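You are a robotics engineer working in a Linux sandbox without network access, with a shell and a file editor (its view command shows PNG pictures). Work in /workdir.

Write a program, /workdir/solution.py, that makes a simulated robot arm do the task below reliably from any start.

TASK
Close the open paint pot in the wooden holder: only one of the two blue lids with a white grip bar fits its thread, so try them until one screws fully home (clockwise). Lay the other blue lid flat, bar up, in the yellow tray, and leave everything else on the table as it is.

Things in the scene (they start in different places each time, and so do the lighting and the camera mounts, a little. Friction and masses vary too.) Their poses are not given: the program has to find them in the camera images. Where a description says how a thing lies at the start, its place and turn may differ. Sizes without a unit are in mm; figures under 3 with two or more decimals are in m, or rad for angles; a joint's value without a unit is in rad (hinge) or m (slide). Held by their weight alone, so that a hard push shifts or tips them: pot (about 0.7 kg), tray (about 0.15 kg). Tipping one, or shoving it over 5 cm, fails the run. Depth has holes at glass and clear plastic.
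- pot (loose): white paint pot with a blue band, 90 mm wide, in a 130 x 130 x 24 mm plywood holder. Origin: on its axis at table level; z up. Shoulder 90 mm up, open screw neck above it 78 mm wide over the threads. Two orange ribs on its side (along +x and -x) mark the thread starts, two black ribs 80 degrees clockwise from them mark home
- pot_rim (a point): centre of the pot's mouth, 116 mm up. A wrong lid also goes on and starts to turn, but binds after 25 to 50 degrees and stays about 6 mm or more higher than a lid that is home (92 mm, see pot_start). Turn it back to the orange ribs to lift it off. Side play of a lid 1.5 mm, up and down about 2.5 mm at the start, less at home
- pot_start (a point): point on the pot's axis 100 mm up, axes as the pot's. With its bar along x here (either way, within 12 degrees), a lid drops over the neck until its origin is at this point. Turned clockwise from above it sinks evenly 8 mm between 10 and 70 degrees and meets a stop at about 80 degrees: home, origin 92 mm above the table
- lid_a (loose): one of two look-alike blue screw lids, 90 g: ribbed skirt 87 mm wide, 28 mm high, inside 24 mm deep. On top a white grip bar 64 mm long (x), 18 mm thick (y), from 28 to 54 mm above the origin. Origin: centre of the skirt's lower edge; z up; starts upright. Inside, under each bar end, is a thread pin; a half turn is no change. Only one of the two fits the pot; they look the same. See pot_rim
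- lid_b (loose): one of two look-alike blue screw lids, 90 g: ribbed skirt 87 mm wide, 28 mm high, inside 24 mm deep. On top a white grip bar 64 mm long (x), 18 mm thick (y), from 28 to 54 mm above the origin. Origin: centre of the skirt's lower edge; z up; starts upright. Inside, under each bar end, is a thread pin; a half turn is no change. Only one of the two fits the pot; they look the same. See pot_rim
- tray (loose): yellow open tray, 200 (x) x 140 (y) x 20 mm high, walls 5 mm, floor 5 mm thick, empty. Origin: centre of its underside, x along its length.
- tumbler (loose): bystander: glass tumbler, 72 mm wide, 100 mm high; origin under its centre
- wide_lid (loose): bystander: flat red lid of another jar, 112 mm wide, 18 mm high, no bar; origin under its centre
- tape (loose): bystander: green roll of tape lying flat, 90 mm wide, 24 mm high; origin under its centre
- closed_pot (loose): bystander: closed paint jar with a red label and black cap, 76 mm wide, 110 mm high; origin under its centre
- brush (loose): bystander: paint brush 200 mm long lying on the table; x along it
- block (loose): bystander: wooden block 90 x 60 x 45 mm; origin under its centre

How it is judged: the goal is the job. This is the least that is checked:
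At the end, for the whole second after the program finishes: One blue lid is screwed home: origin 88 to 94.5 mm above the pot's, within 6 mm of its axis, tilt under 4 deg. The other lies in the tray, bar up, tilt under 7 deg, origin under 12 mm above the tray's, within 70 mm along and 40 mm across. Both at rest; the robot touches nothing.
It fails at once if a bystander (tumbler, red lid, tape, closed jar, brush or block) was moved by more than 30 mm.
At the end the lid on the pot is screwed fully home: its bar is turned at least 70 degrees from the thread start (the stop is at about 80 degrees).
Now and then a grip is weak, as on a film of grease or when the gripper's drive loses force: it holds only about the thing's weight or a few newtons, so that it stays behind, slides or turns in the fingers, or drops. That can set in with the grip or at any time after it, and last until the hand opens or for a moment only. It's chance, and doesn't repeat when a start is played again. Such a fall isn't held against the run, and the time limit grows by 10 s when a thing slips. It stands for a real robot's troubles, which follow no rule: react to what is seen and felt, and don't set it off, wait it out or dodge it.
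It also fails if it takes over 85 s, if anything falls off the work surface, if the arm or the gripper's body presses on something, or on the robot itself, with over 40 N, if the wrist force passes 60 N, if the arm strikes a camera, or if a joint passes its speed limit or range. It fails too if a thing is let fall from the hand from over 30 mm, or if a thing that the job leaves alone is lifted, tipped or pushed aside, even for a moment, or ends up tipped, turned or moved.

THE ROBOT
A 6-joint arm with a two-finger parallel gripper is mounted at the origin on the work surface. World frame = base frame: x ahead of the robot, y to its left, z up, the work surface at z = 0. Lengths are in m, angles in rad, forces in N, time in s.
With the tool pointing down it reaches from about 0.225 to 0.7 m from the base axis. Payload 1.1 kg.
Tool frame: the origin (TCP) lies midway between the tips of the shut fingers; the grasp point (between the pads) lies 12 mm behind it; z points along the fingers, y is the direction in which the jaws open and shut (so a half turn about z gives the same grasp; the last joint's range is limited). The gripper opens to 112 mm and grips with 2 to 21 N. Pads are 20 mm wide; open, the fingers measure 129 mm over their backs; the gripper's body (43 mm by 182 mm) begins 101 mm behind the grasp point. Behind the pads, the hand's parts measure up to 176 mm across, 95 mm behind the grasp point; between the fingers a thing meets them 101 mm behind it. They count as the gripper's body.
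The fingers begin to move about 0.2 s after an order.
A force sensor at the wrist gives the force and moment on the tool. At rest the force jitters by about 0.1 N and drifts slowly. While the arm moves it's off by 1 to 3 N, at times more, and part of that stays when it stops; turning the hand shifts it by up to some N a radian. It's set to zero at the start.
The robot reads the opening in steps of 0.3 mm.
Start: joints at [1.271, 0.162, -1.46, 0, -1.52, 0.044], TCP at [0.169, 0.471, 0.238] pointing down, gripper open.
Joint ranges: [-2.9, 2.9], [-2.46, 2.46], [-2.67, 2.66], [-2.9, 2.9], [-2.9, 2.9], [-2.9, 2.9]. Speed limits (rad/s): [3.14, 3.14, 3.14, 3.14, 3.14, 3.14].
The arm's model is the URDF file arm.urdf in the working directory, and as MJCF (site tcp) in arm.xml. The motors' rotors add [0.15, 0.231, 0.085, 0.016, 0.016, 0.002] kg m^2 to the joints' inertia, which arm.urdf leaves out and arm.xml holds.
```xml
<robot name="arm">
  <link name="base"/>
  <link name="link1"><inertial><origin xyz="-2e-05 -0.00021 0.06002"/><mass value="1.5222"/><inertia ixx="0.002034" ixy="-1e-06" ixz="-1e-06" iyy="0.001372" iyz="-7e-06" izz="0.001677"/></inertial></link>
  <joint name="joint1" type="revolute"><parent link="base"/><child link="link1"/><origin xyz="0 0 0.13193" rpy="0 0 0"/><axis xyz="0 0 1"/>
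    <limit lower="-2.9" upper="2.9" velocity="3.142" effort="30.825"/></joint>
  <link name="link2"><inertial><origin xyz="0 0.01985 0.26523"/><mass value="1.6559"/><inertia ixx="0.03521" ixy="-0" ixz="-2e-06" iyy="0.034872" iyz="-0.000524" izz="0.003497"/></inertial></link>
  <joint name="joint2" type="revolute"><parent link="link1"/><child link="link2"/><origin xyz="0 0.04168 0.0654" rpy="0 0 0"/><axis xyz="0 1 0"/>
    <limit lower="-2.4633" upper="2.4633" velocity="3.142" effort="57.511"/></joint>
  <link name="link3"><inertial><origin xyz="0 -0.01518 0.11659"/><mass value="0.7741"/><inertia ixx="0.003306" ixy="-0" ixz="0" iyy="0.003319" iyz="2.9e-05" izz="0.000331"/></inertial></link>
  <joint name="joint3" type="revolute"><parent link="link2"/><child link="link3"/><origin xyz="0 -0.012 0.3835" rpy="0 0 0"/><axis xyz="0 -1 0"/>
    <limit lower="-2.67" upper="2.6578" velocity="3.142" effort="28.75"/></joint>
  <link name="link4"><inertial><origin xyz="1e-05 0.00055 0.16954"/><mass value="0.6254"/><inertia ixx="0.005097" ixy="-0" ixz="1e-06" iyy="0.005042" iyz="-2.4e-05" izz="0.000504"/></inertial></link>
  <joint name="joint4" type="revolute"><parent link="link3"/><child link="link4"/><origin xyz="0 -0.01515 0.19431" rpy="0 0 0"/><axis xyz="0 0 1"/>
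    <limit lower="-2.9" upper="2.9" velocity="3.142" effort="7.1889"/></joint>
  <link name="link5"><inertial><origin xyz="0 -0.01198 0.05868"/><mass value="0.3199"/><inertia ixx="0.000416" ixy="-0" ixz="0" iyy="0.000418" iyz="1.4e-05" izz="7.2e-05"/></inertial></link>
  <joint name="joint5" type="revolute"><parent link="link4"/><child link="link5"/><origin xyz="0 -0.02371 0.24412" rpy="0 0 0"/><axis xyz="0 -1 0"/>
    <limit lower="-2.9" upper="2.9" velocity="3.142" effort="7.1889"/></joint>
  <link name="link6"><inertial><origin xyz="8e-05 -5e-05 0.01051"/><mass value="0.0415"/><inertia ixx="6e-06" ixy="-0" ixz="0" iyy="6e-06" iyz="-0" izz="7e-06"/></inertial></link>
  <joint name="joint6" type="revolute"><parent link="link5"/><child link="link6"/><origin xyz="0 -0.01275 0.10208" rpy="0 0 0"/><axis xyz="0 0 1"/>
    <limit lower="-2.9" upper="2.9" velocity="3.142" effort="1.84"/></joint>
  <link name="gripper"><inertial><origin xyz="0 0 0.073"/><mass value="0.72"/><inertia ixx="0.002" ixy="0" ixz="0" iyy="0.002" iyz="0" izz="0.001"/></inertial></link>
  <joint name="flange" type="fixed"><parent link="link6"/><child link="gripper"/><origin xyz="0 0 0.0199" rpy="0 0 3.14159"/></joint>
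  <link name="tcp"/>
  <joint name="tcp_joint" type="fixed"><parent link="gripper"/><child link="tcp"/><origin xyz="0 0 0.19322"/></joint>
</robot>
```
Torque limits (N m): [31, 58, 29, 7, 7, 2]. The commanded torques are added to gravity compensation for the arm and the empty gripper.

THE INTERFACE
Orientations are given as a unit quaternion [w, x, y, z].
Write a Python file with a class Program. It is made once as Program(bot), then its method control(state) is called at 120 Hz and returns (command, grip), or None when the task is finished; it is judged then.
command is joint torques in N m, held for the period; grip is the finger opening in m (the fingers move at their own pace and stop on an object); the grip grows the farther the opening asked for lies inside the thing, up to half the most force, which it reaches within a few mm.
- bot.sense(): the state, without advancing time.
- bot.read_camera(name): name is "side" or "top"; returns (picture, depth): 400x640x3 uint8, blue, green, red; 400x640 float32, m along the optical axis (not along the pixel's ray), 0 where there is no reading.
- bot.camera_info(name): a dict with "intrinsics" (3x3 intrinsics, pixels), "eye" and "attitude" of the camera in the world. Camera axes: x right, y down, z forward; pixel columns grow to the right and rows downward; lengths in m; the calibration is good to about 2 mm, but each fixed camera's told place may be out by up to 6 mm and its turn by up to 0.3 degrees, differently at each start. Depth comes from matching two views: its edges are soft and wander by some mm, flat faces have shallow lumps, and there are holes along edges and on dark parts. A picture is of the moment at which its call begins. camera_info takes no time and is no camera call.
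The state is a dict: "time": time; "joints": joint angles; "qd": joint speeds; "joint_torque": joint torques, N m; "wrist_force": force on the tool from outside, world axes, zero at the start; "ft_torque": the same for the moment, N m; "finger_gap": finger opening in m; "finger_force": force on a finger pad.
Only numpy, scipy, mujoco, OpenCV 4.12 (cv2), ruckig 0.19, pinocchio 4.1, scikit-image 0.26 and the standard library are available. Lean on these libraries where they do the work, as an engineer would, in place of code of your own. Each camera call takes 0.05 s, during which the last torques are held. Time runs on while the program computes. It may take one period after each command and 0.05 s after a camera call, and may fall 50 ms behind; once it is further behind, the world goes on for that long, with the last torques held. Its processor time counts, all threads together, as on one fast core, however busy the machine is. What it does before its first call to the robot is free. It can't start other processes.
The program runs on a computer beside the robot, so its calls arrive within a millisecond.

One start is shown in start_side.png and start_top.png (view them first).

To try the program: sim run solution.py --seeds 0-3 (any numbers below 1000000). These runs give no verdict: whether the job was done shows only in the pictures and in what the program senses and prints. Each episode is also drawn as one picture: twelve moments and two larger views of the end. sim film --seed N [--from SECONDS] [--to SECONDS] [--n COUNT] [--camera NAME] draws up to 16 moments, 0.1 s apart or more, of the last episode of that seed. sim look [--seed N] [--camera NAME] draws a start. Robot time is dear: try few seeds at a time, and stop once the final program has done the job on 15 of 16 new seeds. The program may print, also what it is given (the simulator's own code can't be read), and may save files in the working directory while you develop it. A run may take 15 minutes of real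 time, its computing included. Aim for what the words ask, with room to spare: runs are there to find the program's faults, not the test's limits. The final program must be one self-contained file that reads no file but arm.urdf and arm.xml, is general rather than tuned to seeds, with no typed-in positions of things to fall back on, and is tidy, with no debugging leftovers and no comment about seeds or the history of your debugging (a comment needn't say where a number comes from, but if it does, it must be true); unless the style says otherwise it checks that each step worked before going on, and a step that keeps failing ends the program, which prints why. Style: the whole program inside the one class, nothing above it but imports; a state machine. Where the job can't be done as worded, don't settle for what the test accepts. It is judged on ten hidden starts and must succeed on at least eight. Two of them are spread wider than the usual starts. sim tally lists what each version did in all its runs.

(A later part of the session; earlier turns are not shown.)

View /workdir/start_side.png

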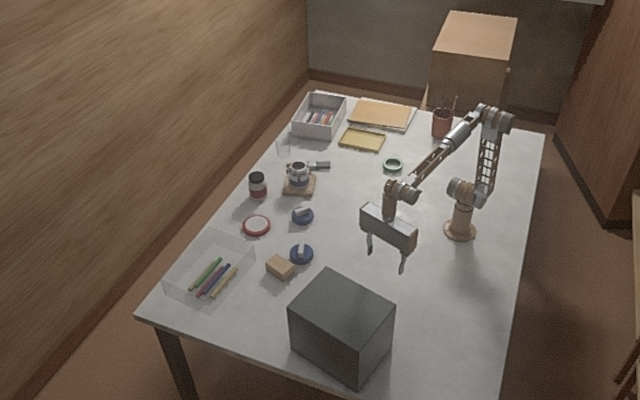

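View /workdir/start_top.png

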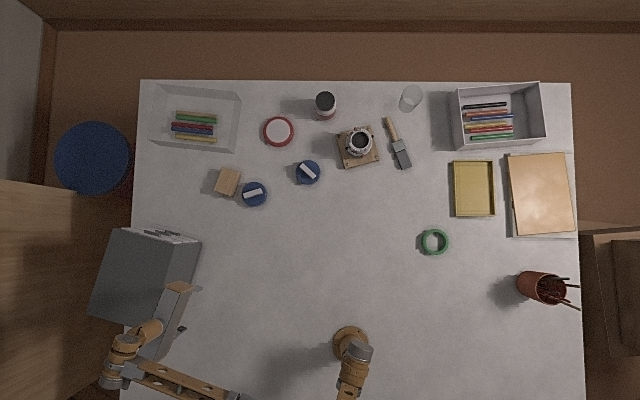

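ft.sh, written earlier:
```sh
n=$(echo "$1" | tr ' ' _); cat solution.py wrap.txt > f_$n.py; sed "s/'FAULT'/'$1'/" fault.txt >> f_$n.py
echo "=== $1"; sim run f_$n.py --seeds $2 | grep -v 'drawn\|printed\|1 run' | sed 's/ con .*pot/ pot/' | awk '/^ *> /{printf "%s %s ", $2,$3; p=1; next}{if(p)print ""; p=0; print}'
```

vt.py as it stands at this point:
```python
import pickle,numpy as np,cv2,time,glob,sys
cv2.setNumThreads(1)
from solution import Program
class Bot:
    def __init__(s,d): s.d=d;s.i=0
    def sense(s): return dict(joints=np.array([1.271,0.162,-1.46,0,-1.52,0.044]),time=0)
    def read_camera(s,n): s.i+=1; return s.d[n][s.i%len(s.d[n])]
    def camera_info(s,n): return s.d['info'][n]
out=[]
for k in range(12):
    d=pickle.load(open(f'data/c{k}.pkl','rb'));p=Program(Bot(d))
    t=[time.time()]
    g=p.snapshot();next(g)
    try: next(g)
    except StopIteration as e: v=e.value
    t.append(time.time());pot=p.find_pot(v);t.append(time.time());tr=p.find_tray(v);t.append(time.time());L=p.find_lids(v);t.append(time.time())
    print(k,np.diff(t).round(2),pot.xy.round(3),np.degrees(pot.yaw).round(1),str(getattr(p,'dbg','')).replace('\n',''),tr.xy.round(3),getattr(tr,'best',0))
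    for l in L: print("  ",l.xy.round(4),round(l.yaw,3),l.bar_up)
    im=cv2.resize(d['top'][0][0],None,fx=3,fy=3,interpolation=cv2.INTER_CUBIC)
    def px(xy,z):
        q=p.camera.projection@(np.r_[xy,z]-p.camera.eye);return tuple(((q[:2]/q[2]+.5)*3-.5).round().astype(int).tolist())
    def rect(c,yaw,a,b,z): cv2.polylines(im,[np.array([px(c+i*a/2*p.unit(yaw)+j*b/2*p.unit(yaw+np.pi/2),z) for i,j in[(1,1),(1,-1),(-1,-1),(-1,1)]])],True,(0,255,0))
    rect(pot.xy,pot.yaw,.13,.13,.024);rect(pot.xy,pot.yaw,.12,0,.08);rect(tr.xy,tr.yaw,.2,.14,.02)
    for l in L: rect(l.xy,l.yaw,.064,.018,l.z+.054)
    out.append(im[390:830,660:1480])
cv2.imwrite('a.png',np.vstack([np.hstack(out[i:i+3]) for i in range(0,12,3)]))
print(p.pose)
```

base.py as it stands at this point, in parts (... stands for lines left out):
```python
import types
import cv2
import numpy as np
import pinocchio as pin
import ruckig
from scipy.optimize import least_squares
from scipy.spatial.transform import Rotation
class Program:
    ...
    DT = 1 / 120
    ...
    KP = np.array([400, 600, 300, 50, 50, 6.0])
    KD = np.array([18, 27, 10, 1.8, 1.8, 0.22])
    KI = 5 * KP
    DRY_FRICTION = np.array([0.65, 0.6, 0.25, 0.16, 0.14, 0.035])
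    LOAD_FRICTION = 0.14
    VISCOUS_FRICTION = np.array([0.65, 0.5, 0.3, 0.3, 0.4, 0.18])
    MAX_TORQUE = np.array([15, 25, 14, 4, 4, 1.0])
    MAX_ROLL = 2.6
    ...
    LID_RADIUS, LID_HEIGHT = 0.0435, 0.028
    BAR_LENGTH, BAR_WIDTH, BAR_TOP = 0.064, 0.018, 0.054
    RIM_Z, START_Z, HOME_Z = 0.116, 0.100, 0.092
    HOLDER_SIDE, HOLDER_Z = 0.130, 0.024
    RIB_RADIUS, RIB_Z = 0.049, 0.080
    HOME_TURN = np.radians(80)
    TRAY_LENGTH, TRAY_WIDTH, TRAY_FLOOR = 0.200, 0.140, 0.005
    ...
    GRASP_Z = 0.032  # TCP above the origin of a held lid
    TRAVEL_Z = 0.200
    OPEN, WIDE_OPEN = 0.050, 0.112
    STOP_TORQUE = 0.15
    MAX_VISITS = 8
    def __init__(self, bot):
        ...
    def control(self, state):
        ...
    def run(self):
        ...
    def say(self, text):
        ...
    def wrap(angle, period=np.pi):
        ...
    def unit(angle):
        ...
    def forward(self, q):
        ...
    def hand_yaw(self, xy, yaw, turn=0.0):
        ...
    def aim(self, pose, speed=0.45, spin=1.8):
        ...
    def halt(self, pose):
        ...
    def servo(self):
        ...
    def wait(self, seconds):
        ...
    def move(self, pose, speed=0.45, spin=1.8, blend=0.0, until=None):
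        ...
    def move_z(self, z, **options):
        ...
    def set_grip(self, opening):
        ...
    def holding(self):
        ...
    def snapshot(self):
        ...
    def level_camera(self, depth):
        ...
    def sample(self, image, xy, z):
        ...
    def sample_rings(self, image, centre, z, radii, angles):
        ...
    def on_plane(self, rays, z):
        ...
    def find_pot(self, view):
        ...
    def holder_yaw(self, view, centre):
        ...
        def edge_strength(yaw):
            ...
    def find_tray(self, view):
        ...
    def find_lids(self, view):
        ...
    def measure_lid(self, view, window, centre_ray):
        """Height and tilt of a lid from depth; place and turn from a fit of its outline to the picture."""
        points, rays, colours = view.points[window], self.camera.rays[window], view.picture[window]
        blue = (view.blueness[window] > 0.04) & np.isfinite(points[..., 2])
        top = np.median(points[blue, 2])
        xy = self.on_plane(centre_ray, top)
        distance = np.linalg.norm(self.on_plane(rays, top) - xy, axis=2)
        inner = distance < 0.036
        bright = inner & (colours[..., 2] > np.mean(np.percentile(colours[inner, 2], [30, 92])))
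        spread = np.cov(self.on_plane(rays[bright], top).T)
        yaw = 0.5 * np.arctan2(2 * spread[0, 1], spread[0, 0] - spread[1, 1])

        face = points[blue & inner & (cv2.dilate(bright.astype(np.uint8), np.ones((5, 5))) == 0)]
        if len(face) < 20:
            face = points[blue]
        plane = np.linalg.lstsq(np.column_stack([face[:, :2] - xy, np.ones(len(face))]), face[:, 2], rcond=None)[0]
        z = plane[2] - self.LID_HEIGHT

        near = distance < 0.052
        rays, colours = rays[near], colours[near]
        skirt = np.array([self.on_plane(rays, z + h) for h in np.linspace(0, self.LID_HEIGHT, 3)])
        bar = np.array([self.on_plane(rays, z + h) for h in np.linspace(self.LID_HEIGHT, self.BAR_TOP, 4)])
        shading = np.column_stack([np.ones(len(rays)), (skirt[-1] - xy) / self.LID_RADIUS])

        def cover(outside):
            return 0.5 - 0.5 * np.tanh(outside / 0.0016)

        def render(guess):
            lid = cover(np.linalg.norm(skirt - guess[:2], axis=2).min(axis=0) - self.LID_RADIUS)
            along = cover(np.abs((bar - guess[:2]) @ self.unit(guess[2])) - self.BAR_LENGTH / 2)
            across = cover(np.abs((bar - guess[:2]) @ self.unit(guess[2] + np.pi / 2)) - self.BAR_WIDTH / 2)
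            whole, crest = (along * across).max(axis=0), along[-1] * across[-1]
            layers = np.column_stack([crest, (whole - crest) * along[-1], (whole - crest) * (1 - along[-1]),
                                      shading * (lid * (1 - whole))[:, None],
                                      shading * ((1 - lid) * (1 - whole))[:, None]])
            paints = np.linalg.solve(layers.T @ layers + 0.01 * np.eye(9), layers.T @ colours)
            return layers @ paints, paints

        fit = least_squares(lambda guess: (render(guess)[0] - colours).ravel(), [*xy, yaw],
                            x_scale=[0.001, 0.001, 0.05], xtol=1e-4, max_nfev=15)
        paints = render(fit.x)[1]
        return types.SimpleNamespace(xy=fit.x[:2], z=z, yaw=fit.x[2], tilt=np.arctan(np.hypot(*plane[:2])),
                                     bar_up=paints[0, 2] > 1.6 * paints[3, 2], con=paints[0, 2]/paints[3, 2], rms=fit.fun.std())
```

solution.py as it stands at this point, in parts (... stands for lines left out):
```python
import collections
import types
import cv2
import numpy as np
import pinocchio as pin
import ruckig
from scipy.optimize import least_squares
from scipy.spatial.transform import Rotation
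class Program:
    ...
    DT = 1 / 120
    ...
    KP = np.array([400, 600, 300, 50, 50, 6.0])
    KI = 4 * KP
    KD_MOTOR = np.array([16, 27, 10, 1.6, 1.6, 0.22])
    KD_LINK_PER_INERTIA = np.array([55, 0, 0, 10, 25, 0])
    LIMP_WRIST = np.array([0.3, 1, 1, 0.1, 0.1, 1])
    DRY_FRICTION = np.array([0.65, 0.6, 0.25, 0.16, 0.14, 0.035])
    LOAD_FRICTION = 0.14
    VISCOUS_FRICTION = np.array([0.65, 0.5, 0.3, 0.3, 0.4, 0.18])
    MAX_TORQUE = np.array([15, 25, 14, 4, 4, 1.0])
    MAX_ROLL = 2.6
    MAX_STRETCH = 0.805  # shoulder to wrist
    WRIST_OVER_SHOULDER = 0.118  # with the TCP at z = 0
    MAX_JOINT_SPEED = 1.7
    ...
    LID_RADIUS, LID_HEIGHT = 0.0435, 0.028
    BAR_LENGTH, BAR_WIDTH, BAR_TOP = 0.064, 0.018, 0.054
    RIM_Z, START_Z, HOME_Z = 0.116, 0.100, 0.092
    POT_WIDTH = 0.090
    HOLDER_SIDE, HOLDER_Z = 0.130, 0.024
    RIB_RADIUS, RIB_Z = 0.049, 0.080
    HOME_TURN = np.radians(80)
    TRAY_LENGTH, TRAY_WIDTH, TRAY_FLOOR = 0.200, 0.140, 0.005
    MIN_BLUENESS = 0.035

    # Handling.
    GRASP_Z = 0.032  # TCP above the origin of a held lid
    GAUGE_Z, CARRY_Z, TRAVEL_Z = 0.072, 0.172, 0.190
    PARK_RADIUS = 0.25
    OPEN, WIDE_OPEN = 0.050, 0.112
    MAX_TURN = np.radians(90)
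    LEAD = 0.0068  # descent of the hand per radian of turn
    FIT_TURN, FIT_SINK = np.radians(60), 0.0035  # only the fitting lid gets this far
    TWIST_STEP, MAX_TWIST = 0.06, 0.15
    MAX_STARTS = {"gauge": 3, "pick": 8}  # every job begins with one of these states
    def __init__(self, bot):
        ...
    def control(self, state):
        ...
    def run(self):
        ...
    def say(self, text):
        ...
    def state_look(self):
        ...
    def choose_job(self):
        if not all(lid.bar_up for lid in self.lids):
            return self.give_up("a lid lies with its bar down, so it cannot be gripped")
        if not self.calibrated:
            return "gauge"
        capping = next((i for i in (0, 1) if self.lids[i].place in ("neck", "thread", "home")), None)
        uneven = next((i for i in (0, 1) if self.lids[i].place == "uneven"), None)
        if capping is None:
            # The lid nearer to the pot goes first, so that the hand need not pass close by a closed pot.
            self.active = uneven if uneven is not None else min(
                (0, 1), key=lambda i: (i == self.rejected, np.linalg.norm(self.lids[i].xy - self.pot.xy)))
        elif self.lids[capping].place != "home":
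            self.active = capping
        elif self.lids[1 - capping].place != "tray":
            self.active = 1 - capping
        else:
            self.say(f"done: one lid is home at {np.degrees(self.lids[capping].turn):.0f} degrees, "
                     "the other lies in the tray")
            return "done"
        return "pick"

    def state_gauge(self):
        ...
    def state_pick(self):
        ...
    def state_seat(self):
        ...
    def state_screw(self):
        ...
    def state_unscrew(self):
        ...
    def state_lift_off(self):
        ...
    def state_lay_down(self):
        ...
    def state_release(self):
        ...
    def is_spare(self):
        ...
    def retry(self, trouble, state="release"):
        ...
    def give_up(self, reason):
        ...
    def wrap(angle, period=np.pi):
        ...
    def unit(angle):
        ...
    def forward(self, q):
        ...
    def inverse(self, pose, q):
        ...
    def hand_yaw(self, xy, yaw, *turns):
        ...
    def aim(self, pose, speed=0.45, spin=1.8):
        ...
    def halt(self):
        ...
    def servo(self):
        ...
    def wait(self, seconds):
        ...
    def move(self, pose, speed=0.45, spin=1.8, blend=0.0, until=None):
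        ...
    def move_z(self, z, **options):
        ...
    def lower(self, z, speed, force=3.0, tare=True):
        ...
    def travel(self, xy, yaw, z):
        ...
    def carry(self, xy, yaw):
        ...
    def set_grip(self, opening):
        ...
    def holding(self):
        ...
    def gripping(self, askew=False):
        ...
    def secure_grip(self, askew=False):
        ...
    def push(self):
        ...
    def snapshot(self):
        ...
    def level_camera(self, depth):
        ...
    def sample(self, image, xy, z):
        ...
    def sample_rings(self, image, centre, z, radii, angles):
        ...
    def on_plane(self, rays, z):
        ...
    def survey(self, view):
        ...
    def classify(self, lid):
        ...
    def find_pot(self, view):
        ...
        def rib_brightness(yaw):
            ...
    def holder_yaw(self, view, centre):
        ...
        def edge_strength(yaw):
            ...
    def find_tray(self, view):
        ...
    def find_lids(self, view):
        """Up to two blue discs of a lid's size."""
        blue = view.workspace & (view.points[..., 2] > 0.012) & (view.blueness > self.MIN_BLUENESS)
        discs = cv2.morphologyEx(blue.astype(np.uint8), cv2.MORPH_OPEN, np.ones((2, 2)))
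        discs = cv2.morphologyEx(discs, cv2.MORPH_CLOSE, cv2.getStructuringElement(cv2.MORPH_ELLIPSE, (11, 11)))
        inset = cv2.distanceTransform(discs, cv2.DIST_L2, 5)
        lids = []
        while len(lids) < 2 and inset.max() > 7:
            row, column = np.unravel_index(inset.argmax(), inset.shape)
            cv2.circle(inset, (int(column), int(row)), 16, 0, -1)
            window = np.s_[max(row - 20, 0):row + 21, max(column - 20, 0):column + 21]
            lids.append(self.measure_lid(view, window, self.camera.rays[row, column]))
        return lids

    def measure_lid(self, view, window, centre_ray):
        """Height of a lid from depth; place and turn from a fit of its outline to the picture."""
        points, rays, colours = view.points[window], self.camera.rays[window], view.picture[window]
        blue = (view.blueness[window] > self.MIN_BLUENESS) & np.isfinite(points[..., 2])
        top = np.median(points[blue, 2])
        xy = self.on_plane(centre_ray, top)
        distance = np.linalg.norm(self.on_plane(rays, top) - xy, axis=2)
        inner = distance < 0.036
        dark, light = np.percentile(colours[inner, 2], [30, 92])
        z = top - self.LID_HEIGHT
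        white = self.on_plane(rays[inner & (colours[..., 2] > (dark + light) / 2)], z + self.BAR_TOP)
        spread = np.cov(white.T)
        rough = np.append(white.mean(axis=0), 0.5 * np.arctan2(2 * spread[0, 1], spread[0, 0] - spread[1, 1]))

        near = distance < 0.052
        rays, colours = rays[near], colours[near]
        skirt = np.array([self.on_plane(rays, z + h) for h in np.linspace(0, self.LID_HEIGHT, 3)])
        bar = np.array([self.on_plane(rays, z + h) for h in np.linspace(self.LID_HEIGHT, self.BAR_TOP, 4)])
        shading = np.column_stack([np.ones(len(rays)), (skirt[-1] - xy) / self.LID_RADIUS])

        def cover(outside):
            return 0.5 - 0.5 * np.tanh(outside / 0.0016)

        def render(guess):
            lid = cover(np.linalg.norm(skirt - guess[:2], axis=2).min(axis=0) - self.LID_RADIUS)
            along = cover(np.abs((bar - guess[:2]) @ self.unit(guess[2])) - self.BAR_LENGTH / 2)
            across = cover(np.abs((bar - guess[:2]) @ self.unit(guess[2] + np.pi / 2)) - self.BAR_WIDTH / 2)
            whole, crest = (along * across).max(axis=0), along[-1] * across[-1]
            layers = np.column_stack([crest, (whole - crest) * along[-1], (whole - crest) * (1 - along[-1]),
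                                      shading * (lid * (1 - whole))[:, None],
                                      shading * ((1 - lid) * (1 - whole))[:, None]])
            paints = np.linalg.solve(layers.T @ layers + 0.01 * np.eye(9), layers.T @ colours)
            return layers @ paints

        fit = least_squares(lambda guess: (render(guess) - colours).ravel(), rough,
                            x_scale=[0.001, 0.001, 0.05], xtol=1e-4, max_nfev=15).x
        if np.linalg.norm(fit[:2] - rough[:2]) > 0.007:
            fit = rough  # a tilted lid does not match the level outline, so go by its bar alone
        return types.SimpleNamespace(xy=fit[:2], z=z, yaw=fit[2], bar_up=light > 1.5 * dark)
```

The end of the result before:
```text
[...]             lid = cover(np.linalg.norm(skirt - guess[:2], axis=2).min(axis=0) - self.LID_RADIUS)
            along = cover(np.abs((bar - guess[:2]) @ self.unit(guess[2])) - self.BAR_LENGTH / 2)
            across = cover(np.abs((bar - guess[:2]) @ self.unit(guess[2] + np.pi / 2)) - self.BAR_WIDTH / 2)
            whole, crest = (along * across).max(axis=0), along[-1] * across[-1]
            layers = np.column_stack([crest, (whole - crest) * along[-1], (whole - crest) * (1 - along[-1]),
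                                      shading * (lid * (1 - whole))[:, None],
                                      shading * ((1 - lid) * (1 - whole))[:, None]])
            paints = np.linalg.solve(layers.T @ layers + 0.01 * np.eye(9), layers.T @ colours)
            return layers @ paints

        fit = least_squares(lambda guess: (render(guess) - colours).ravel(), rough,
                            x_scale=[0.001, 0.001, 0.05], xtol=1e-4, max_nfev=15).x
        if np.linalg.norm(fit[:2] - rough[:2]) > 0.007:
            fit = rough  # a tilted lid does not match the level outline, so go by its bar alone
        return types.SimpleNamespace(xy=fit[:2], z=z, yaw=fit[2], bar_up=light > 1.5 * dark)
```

```bash
cd /workdir; cat > edit7.py <<'E'
s=open('solution.py').read()
def rep(a,b):
    global s
    assert s.count(a)==1,(a,s.count(a)); s=s.replace(a,b)
rep('''        xy = self.on_plane(centre_ray, top)
''','''        xy = self.on_plane(centre_ray, top)
        face = self.on_plane(rays[blue], top).astype(np.float32)
        for _ in range(3):
            outline = cv2.moments(cv2.convexHull(face[np.linalg.norm(face - xy, axis=1) < 0.052] * 1000))
            xy = np.array([outline["m10"], outline["m01"]]) / outline["m00"] / 1000
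''')
rep('inner = distance < 0.036','inner = distance < 0.038')
open('solution.py','w').write(s)
E
python3 edit7.py; cat > vt3.py <<'E'
exec(open('vt.py').read().split('out=[]')[0])
src=open('solution.py').read().replace("bar_up=light > 1.5 * dark)","bar_up=light/dark,dev=np.linalg.norm(fit[:2]-rough[:2]))").replace("            cv2.circle(inset","            print(round(float(inset.max()),1),end=' ');cv2.circle(inset")
exec(src)
import prev
for k in range(12):
    d=pickle.load(open(f'data/c{k}.pkl','rb'));p=Program(Bot(d));g=p.snapshot();next(g)
    try: next(g)
    except StopIteration as e: v=e.value
    o=prev.Program(Bot(d));o.camera=p.camera
    print(k,[(round(l.dev*1e3,1),round(np.linalg.norm(l.xy-m.xy)*1e3,2),round(float(l.bar_up),1)) for l,m in zip(p.find_lids(v),o.find_lids(v))])
for k in (0,1,2,3,4,5,6,7,9,10):
    for x in pickle.load(open(f'logs/{k}.pkl','rb'))[1][-2:]:
        p.camera=o.camera=x['camera'];v=x['view']
        print('log',k,[(round(l.dev*1e3,1),round(np.linalg.norm(l.xy-m.xy)*1e3,2),round(float(l.bar_up),1)) for l,m in zip(p.find_lids(v),o.find_lids(v))])
E
python3 vt3.py | sed 's/np.float64//g'
```

```text
12.0 11.4 0 [((1.6), (0.05), 3.6), ((2.0), (0.12), 3.1)]
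11.8 10.6 1 [((0.7), (0.07), 3.2), ((5.4), (0.04), 3.2)]
11.6 11.6 2 [((1.7), (0.04), 3.4), ((4.3), (0.09), 3.6)]
11.6 11.4 3 [((0.5), (0.04), 3.5), ((0.6), (0.11), 2.9)]
11.2 11.0 4 [((2.4), (0.1), 3.0), ((0.3), (0.04), 3.7)]
12.0 11.6 5 [((2.0), (0.25), 3.3), ((3.1), (0.18), 3.7)]
11.0 10.8 6 [((0.4), (0.2), 2.7), ((1.4), (0.11), 2.3)]
11.8 11.0 7 [((1.3), (0.09), 3.5), ((3.0), (0.11), 2.8)]
11.6 11.4 8 [((2.1), (0.11), 3.9), ((1.1), (0.1), 3.9)]
11.6 11.4 9 [((2.4), (0.11), 3.5), ((2.4), (0.05), 3.4)]
12.0 12.0 10 [((0.8), (0.08), 2.9), ((0.8), (0.03), 2.6)]
11.6 11.6 11 [((4.8), (0.03), 3.4), ((1.6), (0.09), 3.4)]
12.0 10.6 log 0 [((0.7), (0.07), 3.2), ((5.8), (0.05), 3.2)]
11.6 10.2 log 0 [((2.3), (0.18), 2.8), ((3.3), (0.09), 2.8)]
12.0 11.2 log 1 [((1.6), (0.07), 3.7), ((2.0), (0.05), 3.1)]
12.8 10.6 log 1 [((0.3), (0.12), 4.1), ((1.2), (0.36), 2.9)]
11.4 10.8 log 2 [((0.5), (0.04), 3.5), ((0.2), (0.08), 4.1)]
12.4 10.8 log 2 [((0.5), (0.03), 3.3), ((0.3), (0.08), 4.2)]
12.0 8.4 log 3 [((2.3), (0.17), 3.6), ((2.7), (0.29), 3.3)]
11.6 8.0 log 3 [((0.8), (0.02), 3.4), ((1.4), (0.18), 3.2)]
11.2 10.6 log 4 [((2.7), (0.1), 3.0), ((1.7), (0.14), 3.4)]
12.4 10.2 log 4 [((0.4), (0.03), 3.9), ((1.8), (0.06), 3.3)]
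12.4 11.0 log 5 [((1.4), (0.02), 3.4), ((3.0), (0.12), 2.8)]
12.4 9.6 log 5 [((1.4), (0.02), 3.3), ((0.3), (0.16), 3.3)]
11.0 7.8 log 6 [((1.9), (0.53), 2.3), ((1.0), (0.19), 2.4)]
10.8 7.8 log 6 [((0.2), (0.02), 2.7), ((1.2), (0.19), 2.4)]
12.2 11.6 log 7 [((3.2), (0.29), 3.4), ((3.7), (0.26), 3.7)]
12.2 9.8 log 7 [((3.2), (0.28), 3.4), ((4.9), (0.13), 4.5)]
12.2 12.0 log 9 [((0.2), (0.02), 2.6), ((0.6), (0.02), 2.6)]
12.2 10.2 log 9 [((0.3), (0.02), 2.6), ((0.8), (0.09), 2.9)]
12.4 11.4 log 10 [((0.4), (0.1), 3.4), ((2.2), (0.09), 3.6)]
12.4 9.8 log 10 [((1.4), (0.07), 3.5), ((1.8), (0.04), 3.8)]
```

```bash
cd /workdir; cat > vt4.py <<'E'
import pickle,numpy as np,cv2
Vs=[x['view'] for k in (0,1,2,3,4,5,6,7,9,10) for x in pickle.load(open(f'logs/{k}.pkl','rb'))[1]]
for th,op in ((.035,2),(.02,2),(.01,2),(.0,2),(.02,3),(.01,3)):
    R=[]
    for view in Vs:
        blue = view.workspace & (view.points[..., 2] > 0.012) & (view.blueness > th)
        discs = cv2.morphologyEx(blue.astype(np.uint8), cv2.MORPH_OPEN, np.ones((op, op)))
        discs = cv2.morphologyEx(discs, cv2.MORPH_CLOSE, cv2.getStructuringElement(cv2.MORPH_ELLIPSE, (11, 11)))
        inset = cv2.distanceTransform(discs, cv2.DIST_L2, 5);r=[]
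        for i in range(3):
            row, column = np.unravel_index(inset.argmax(), inset.shape);r.append(inset.max());cv2.circle(inset, (int(column), int(row)), 16, 0, -1)
        R.append(r)
    R=np.array(R);print(th,op,np.sort(R[:,1])[:5].round(1),np.sort(R[:,2])[-5:].round(1))
E
python3 vt4.py
```

```text
0.035 2 [7.8 7.8 8.  8.4 9.6] [0.  0.  0.  0.  1.4]
0.02 2 [ 8.8  8.8  9.4  9.4 10.6] [5. 5. 5. 5. 5.]
0.01 2 [ 9.6  9.6  9.8  9.8 10.8] [9.8 9.8 9.8 9.8 9.8]
0.0 2 [10.  10.  10.  10.2 10.8] [10.2 10.4 10.4 10.4 10.6]
0.02 3 [ 8.4  8.6  8.6  9.  10.2] [5. 5. 5. 5. 5.]
0.01 3 [ 9.2  9.6  9.6  9.8 10.8] [9.8 9.8 9.8 9.8 9.8]
```

```bash
cd /workdir; cat > edit8.py <<'E'
s=open('solution.py').read()
def rep(a,b):
    global s
    assert s.count(a)==1,(a,s.count(a)); s=s.replace(a,b)
rep('MIN_BLUENESS = 0.035','MIN_BLUENESS = 0.03')
rep('inset.max() > 7','inset.max() > 5')
rep('            return layers @ paints\n','            return layers @ paints, paints[0]\n')
rep('(render(guess) - colours)','(render(guess)[0] - colours)')
rep('''        if np.linalg.norm(fit[:2] - rough[:2]) > 0.007:
''','''        bar_colour = render(fit)[1]
        if bar_colour[2] < (dark + light) / 2:
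''')
rep("a lid lies with its bar down, so it cannot be gripped","a lid does not lie bar up, so it cannot be gripped")
open('solution.py','w').write(s)
E
python3 edit8.py; python3 vt3.py | sed 's/np.float64//g' | grep -o '), ([0-9.]*), [0-9]' | cut -d'(' -f2 | cut -d')' -f1 | sort -n | tail -2; sh ft.sh dropedge 13; sim run solution.py --seeds 100-107 | grep -v printed
```

```text
186.28
186.37
=== dropedge
seed 13: ran (51.34 s, 1.15 s of it while the program computed)
  peaks (forces smoothed over 0.04 s; joint_speed as a share of its limit): {'wrist_N': 4.28, 'joint_speed': 0.59}
look 0.0 gauge 1.3 look 9.9 pick 11.3 seat 14.7 
          FAULT dropedge
     17.4 s  the lid is not where it should be in the hand
release 17.4 look 17.8 pick 19.2 lay_down 23.0 release 24.8 look 25.5 pick 27.1 seat 30.5 screw 33.6 
     36.0 s  the lid stopped after 82 degrees, 7.0 mm lower
release 36.0 look 36.6 pick 38.4 lay_down 42.1 release 46.6 look 47.3 
     49.6 s  done: one lid is home at 80 degrees, the other lies in the tray
    log 30
seed 100: ran (35.51 s, 0.72 s of it while the program computed)
  peaks (forces smoothed over 0.04 s; joint_speed as a share of its limit): {'wrist_N': 3.11, 'joint_speed': 0.59}
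     20.9 s  the lid stopped after 82 degrees, 7.1 mm lower
     33.9 s  done: one lid is home at 79 degrees, the other lies in the tray
seed 101: ran (44.55 s, 0.73 s of it while the program computed)
  peaks (forces smoothed over 0.04 s; joint_speed as a share of its limit): {'wrist_N': 3.32, 'joint_speed': 0.57}
     22.3 s  the lid stopped after 35 degrees, 1.2 mm lower
     22.3 s  this lid binds
     39.9 s  the lid stopped after 82 degrees, 7.0 mm lower
     42.9 s  done: one lid is home at 80 degrees, the other lies in the tray
seed 102: ran (38.24 s, 0.65 s of it while the program computed)
  peaks (forces smoothed over 0.04 s; joint_speed as a share of its limit): {'wrist_N': 2.97, 'joint_speed': 0.59}
     22.5 s  the lid stopped after 82 degrees, 7.0 mm lower
     36.6 s  done: one lid is home at 81 degrees, the other lies in the tray
seed 103: ran (36.95 s, 0.78 s of it while the program computed)
  peaks (forces smoothed over 0.04 s; joint_speed as a share of its limit): {'wrist_N': 3.06, 'joint_speed': 0.57}
     21.7 s  the lid stopped after 82 degrees, 6.9 mm lower
     35.4 s  done: one lid is home at 81 degrees, the other lies in the tray
seed 104: ran (37.05 s, 0.63 s of it while the program computed)
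  peaks (forces smoothed over 0.04 s; joint_speed as a share of its limit): {'wrist_N': 3.11, 'joint_speed': 0.57}
     21.9 s  the lid stopped after 82 degrees, 7.0 mm lower
     35.5 s  done: one lid is home at 81 degrees, the other lies in the tray
seed 105: ran (35.82 s, 0.78 s of it while the program computed)
  peaks (forces smoothed over 0.04 s; joint_speed as a share of its limit): {'wrist_N': 3.22, 'joint_speed': 0.58}
     21.2 s  the lid stopped after 82 degrees, 7.1 mm lower
     34.2 s  done: one lid is home at 79 degrees, the other lies in the tray
seed 106: ran (36.3 s, 0.69 s of it while the program computed)
  peaks (forces smoothed over 0.04 s; joint_speed as a share of its limit): {'wrist_N': 2.86, 'joint_speed': 0.56}
     22.1 s  the lid stopped after 82 degrees, 7.2 mm lower
     34.7 s  done: one lid is home at 80 degrees, the other lies in the tray
seed 107: ran (42.2 s, 0.78 s of it while the program computed)
  peaks (forces smoothed over 0.04 s; joint_speed as a share of its limit): {'wrist_N': 2.96, 'joint_speed': 0.57}
     21.1 s  the lid stopped after 33 degrees, 1.2 mm lower
     21.1 s  this lid binds
     38.0 s  the lid stopped after 82 degrees, 7.1 mm lower
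     40.6 s  done: one lid is home at 80 degrees, the other lies in the tray
seed 100 drawn, picture: /workdir/pics/film_53_100.png
seed 101 drawn, picture: /workdir/pics/film_53_101.png
seed 102 drawn, picture: /workdir/pics/film_53_102.png
seed 103 drawn, picture: /workdir/pics/film_53_103.png
seed 104 drawn, picture: /workdir/pics/film_53_104.png
seed 105 drawn, picture: /workdir/pics/film_53_105.png
seed 106 drawn, picture: /workdir/pics/film_53_106.png
seed 107 drawn, picture: /workdir/pics/film_53_107.png
8 run
```

```bash
cd /workdir; sed -i 's/zip(p.find_lids(v),o.find_lids(v))/zip(sorted(p.find_lids(v),key=lambda l:l.xy[1]),sorted(o.find_lids(v),key=lambda l:l.xy[1]))/' vt3.py; python3 vt3.py | sed 's/np.float64//g' | grep -o '), ([0-9.]*), [0-9]' | cut -d'(' -f2 | cut -d')' -f1 | sort -n | tail -2; sim run solution.py --seeds 108-115 | grep -v 'printed\|drawn'
python3 - <<'E'
import cv2,glob,numpy as np
ims=[cv2.resize(cv2.imread(glob.glob(f'pics/film_*_{s}.png')[0])[750:1010,130:530],None,fx=1.25,fy=1.25,interpolation=cv2.INTER_CUBIC) for s in range(100,116)]
cv2.imwrite('a.png',np.vstack([np.hstack(ims[i:i+4]) for i in range(0,16,4)]))
E
cp pics/film_*_101.png b.png; sim tally | tail -8
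```

View /workdir/a.png

View /workdir/b.png

```text
0.4
0.53
seed 108: ran (35.14 s, 0.69 s of it while the program computed)
  peaks (forces smoothed over 0.04 s; joint_speed as a share of its limit): {'wrist_N': 3.28, 'joint_speed': 0.58}
     21.2 s  the lid stopped after 82 degrees, 7.1 mm lower
     33.5 s  done: one lid is home at 81 degrees, the other lies in the tray
seed 109: ran (42.65 s, 0.7 s of it while the program computed)
  peaks (forces smoothed over 0.04 s; joint_speed as a share of its limit): {'wrist_N': 2.76, 'joint_speed': 0.55}
     20.7 s  the lid stopped after 34 degrees, 1.1 mm lower
     20.7 s  this lid binds
     38.7 s  the lid stopped after 82 degrees, 7.1 mm lower
     41.1 s  done: one lid is home at 80 degrees, the other lies in the tray
seed 110: ran (36.93 s, 0.7 s of it while the program computed)
  peaks (forces smoothed over 0.04 s; joint_speed as a share of its limit): {'wrist_N': 3.02, 'joint_speed': 0.57}
     22.1 s  the lid stopped after 82 degrees, 7.0 mm lower
     35.3 s  done: one lid is home at 80 degrees, the other lies in the tray
seed 111: ran (41.27 s, 0.79 s of it while the program computed)
  peaks (forces smoothed over 0.04 s; joint_speed as a share of its limit): {'wrist_N': 3.85, 'joint_speed': 0.57}
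     19.4 s  the lid stopped after 33 degrees, 1.2 mm lower
     19.4 s  this lid binds
     37.5 s  the lid stopped after 82 degrees, 7.2 mm lower
     39.6 s  done: one lid is home at 77 degrees, the other lies in the tray
seed 112: ran (36.03 s, 0.74 s of it while the program computed)
  peaks (forces smoothed over 0.04 s; joint_speed as a share of its limit): {'wrist_N': 2.67, 'joint_speed': 0.6}
     21.7 s  the lid stopped after 82 degrees, 7.0 mm lower
     34.4 s  done: one lid is home at 80 degrees, the other lies in the tray
seed 113: ran (41.44 s, 0.67 s of it while the program computed)
  peaks (forces smoothed over 0.04 s; joint_speed as a share of its limit): {'wrist_N': 2.69, 'joint_speed': 0.57}
     19.9 s  the lid stopped after 35 degrees, 1.2 mm lower
     19.9 s  this lid binds
     37.6 s  the lid stopped after 82 degrees, 7.0 mm lower
     39.9 s  done: one lid is home at 80 degrees, the other lies in the tray
seed 114: ran (33.45 s, 0.69 s of it while the program computed)
  peaks (forces smoothed over 0.04 s; joint_speed as a share of its limit): {'wrist_N': 2.91, 'joint_speed': 0.59}
     20.5 s  the lid stopped after 82 degrees, 7.2 mm lower
     31.8 s  done: one lid is home at 81 degrees, the other lies in the tray
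seed 115: ran (35.62 s, 0.74 s of it while the program computed)
  peaks (forces smoothed over 0.04 s; joint_speed as a share of its limit): {'wrist_N': 3.62, 'joint_speed': 0.58}
     20.4 s  the lid stopped after 82 degrees, 7.0 mm lower
     34.0 s  done: one lid is home at 80 degrees, the other lies in the tray
8 run
version 14, f_dropover.py: 1 runs, on seeds 14; peak wrist force 3 N, highest fall 23 mm, largest shift of a thing to be left alone 0 mm
version 15, f_dropedge.py: 1 runs, on seeds 13; peak wrist force 5 N, highest fall 14 mm, largest shift of a thing to be left alone 0 mm
version 16, f_dropwall.py: 1 runs, on seeds 17; peak wrist force 3 N, highest fall 96 mm, largest shift of a thing to be left alone 0 mm
version 17, f_dropover.py: 1 runs, on seeds 14; peak wrist force 3 N, highest fall 18 mm, largest shift of a thing to be left alone 0 mm
version 18, f_droppot.py: 1 runs, on seeds 12; peak wrist force 4 N, highest fall 18 mm, largest shift of a thing to be left alone 0 mm
version 19, f_dropedge.py: 1 runs, on seeds 13; peak wrist force 4 N, highest fall 15 mm, largest shift of a thing to be left alone 0 mm
version 20, f_dropedge.py: 1 runs, on seeds 13; peak wrist force 4 N, highest fall 14 mm, largest shift of a thing to be left alone 0 mm
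version 21, solution.py as it stands: 16 runs, on seeds 100-115; peak wrist force 4 N, highest fall 0 mm, largest shift of a thing to be left alone 0 mm
```

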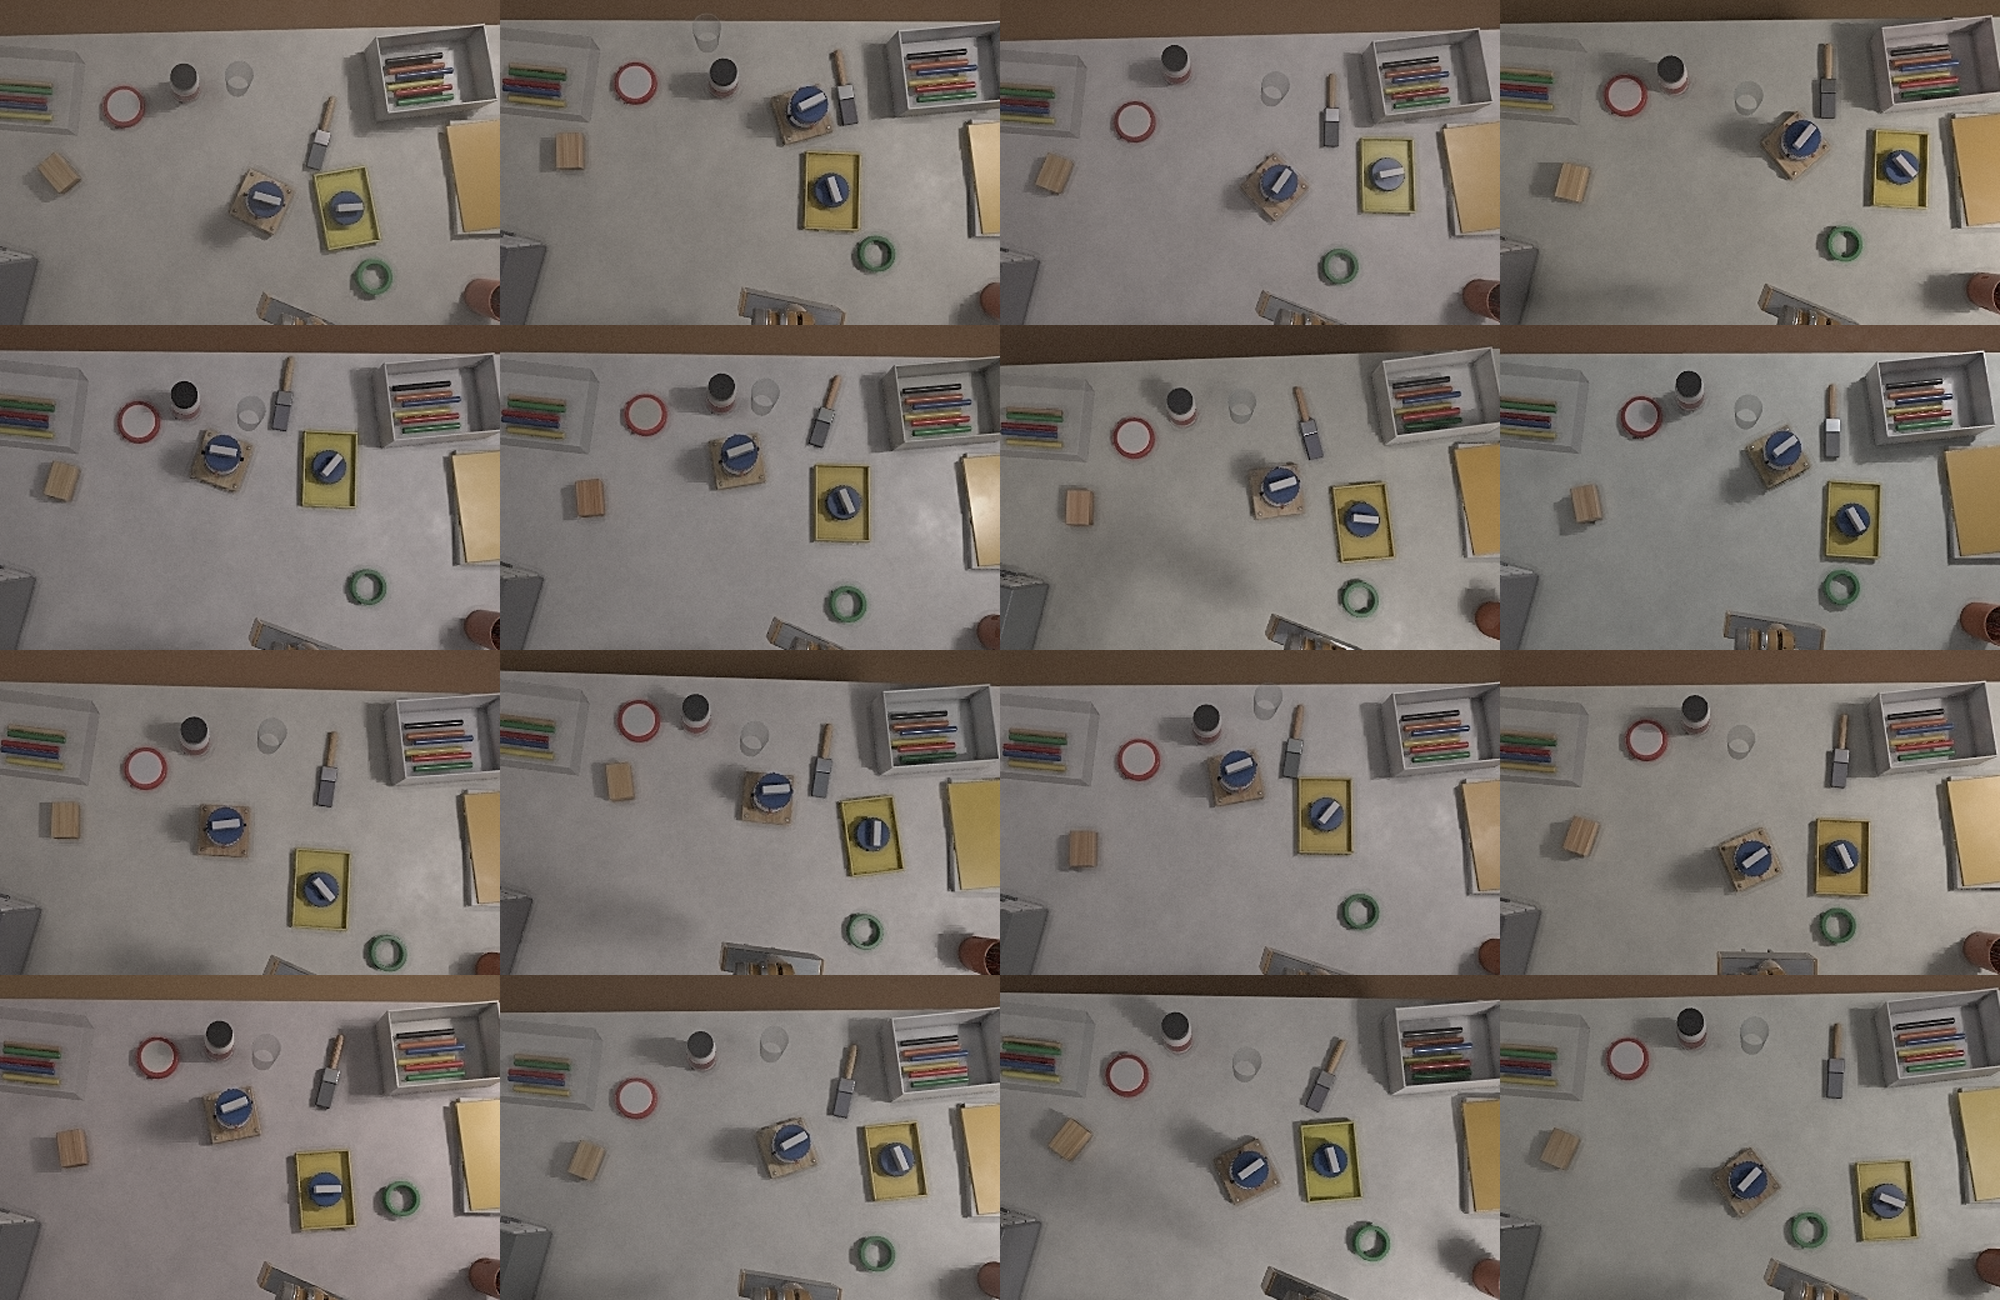

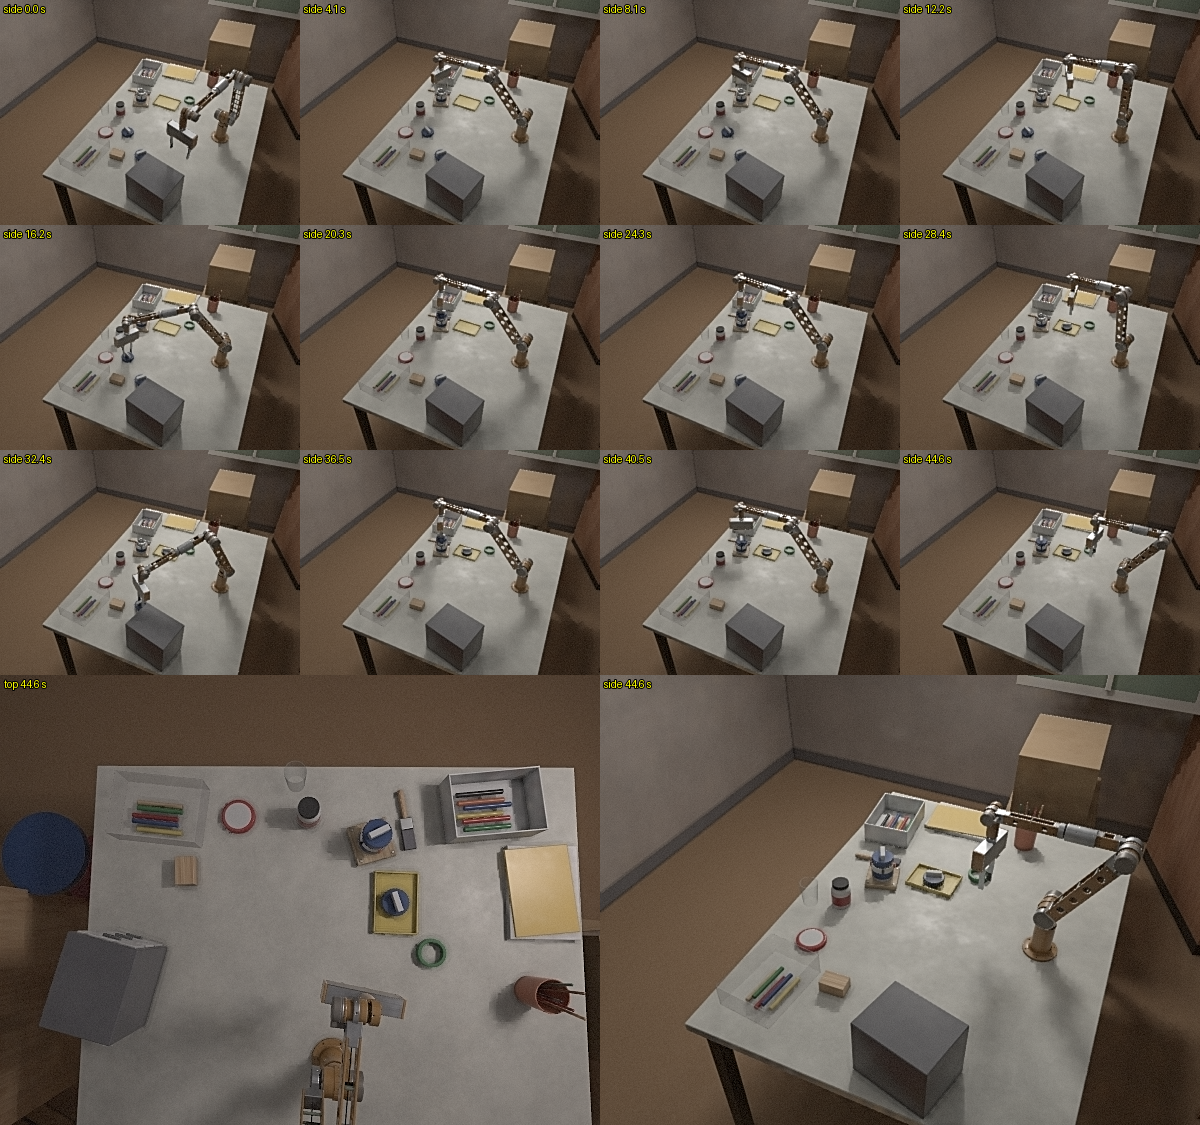

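```bash
cd /workdir; grep -n -i 'dbg\|seed\|pickle\|open(' solution.py; awk 'length>120' solution.py; sim tally | head -7 | cut -c1-190; rm -rf data logs __pycache__ f_*.py o_*.txt edit*.py vt*.py view*.py base.py prev.py dev.py cap.py dyn.* d.py bl.py pl.py plot.py *.txt *.sh a.png b.png c.png; ls; wc -l solution.py; sim tally | tail -1
```

```text
versions 1-9: 34 runs
version 10, f_offset_dropmid.py: 1 runs, on seeds 16; peak wrist force 3 N, highest fall 110 mm, largest shift of a thing to be left alone 0 mm
version 11, f_falsebind.py: 1 runs, on seeds 13; peak wrist force 3 N, highest fall 0 mm, largest shift of a thing to be left alone 0 mm
version 12, f_droptray.py: 1 runs, on seeds 17; peak wrist force 3 N, highest fall 102 mm, largest shift of a thing to be left alone 0 mm
version 13, f_droppot.py: 1 runs, on seeds 12; peak wrist force 4 N, highest fall 20 mm, largest shift of a thing to be left alone 0 mm
version 14, f_dropover.py: 1 runs, on seeds 14; peak wrist force 3 N, highest fall 23 mm, largest shift of a thing to be left alone 0 mm
version 15, f_dropedge.py: 1 runs, on seeds 13; peak wrist force 5 N, highest fall 14 mm, largest shift of a thing to be left alone 0 mm
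arm.urdf
arm.xml
pics
solution.py
start_side.png
start_top.png
742 solution.py
version 21, solution.py as it stands: 16 runs, on seeds 100-115; peak wrist force 4 N, highest fall 0 mm, largest shift of a thing to be left alone 0 mm
```

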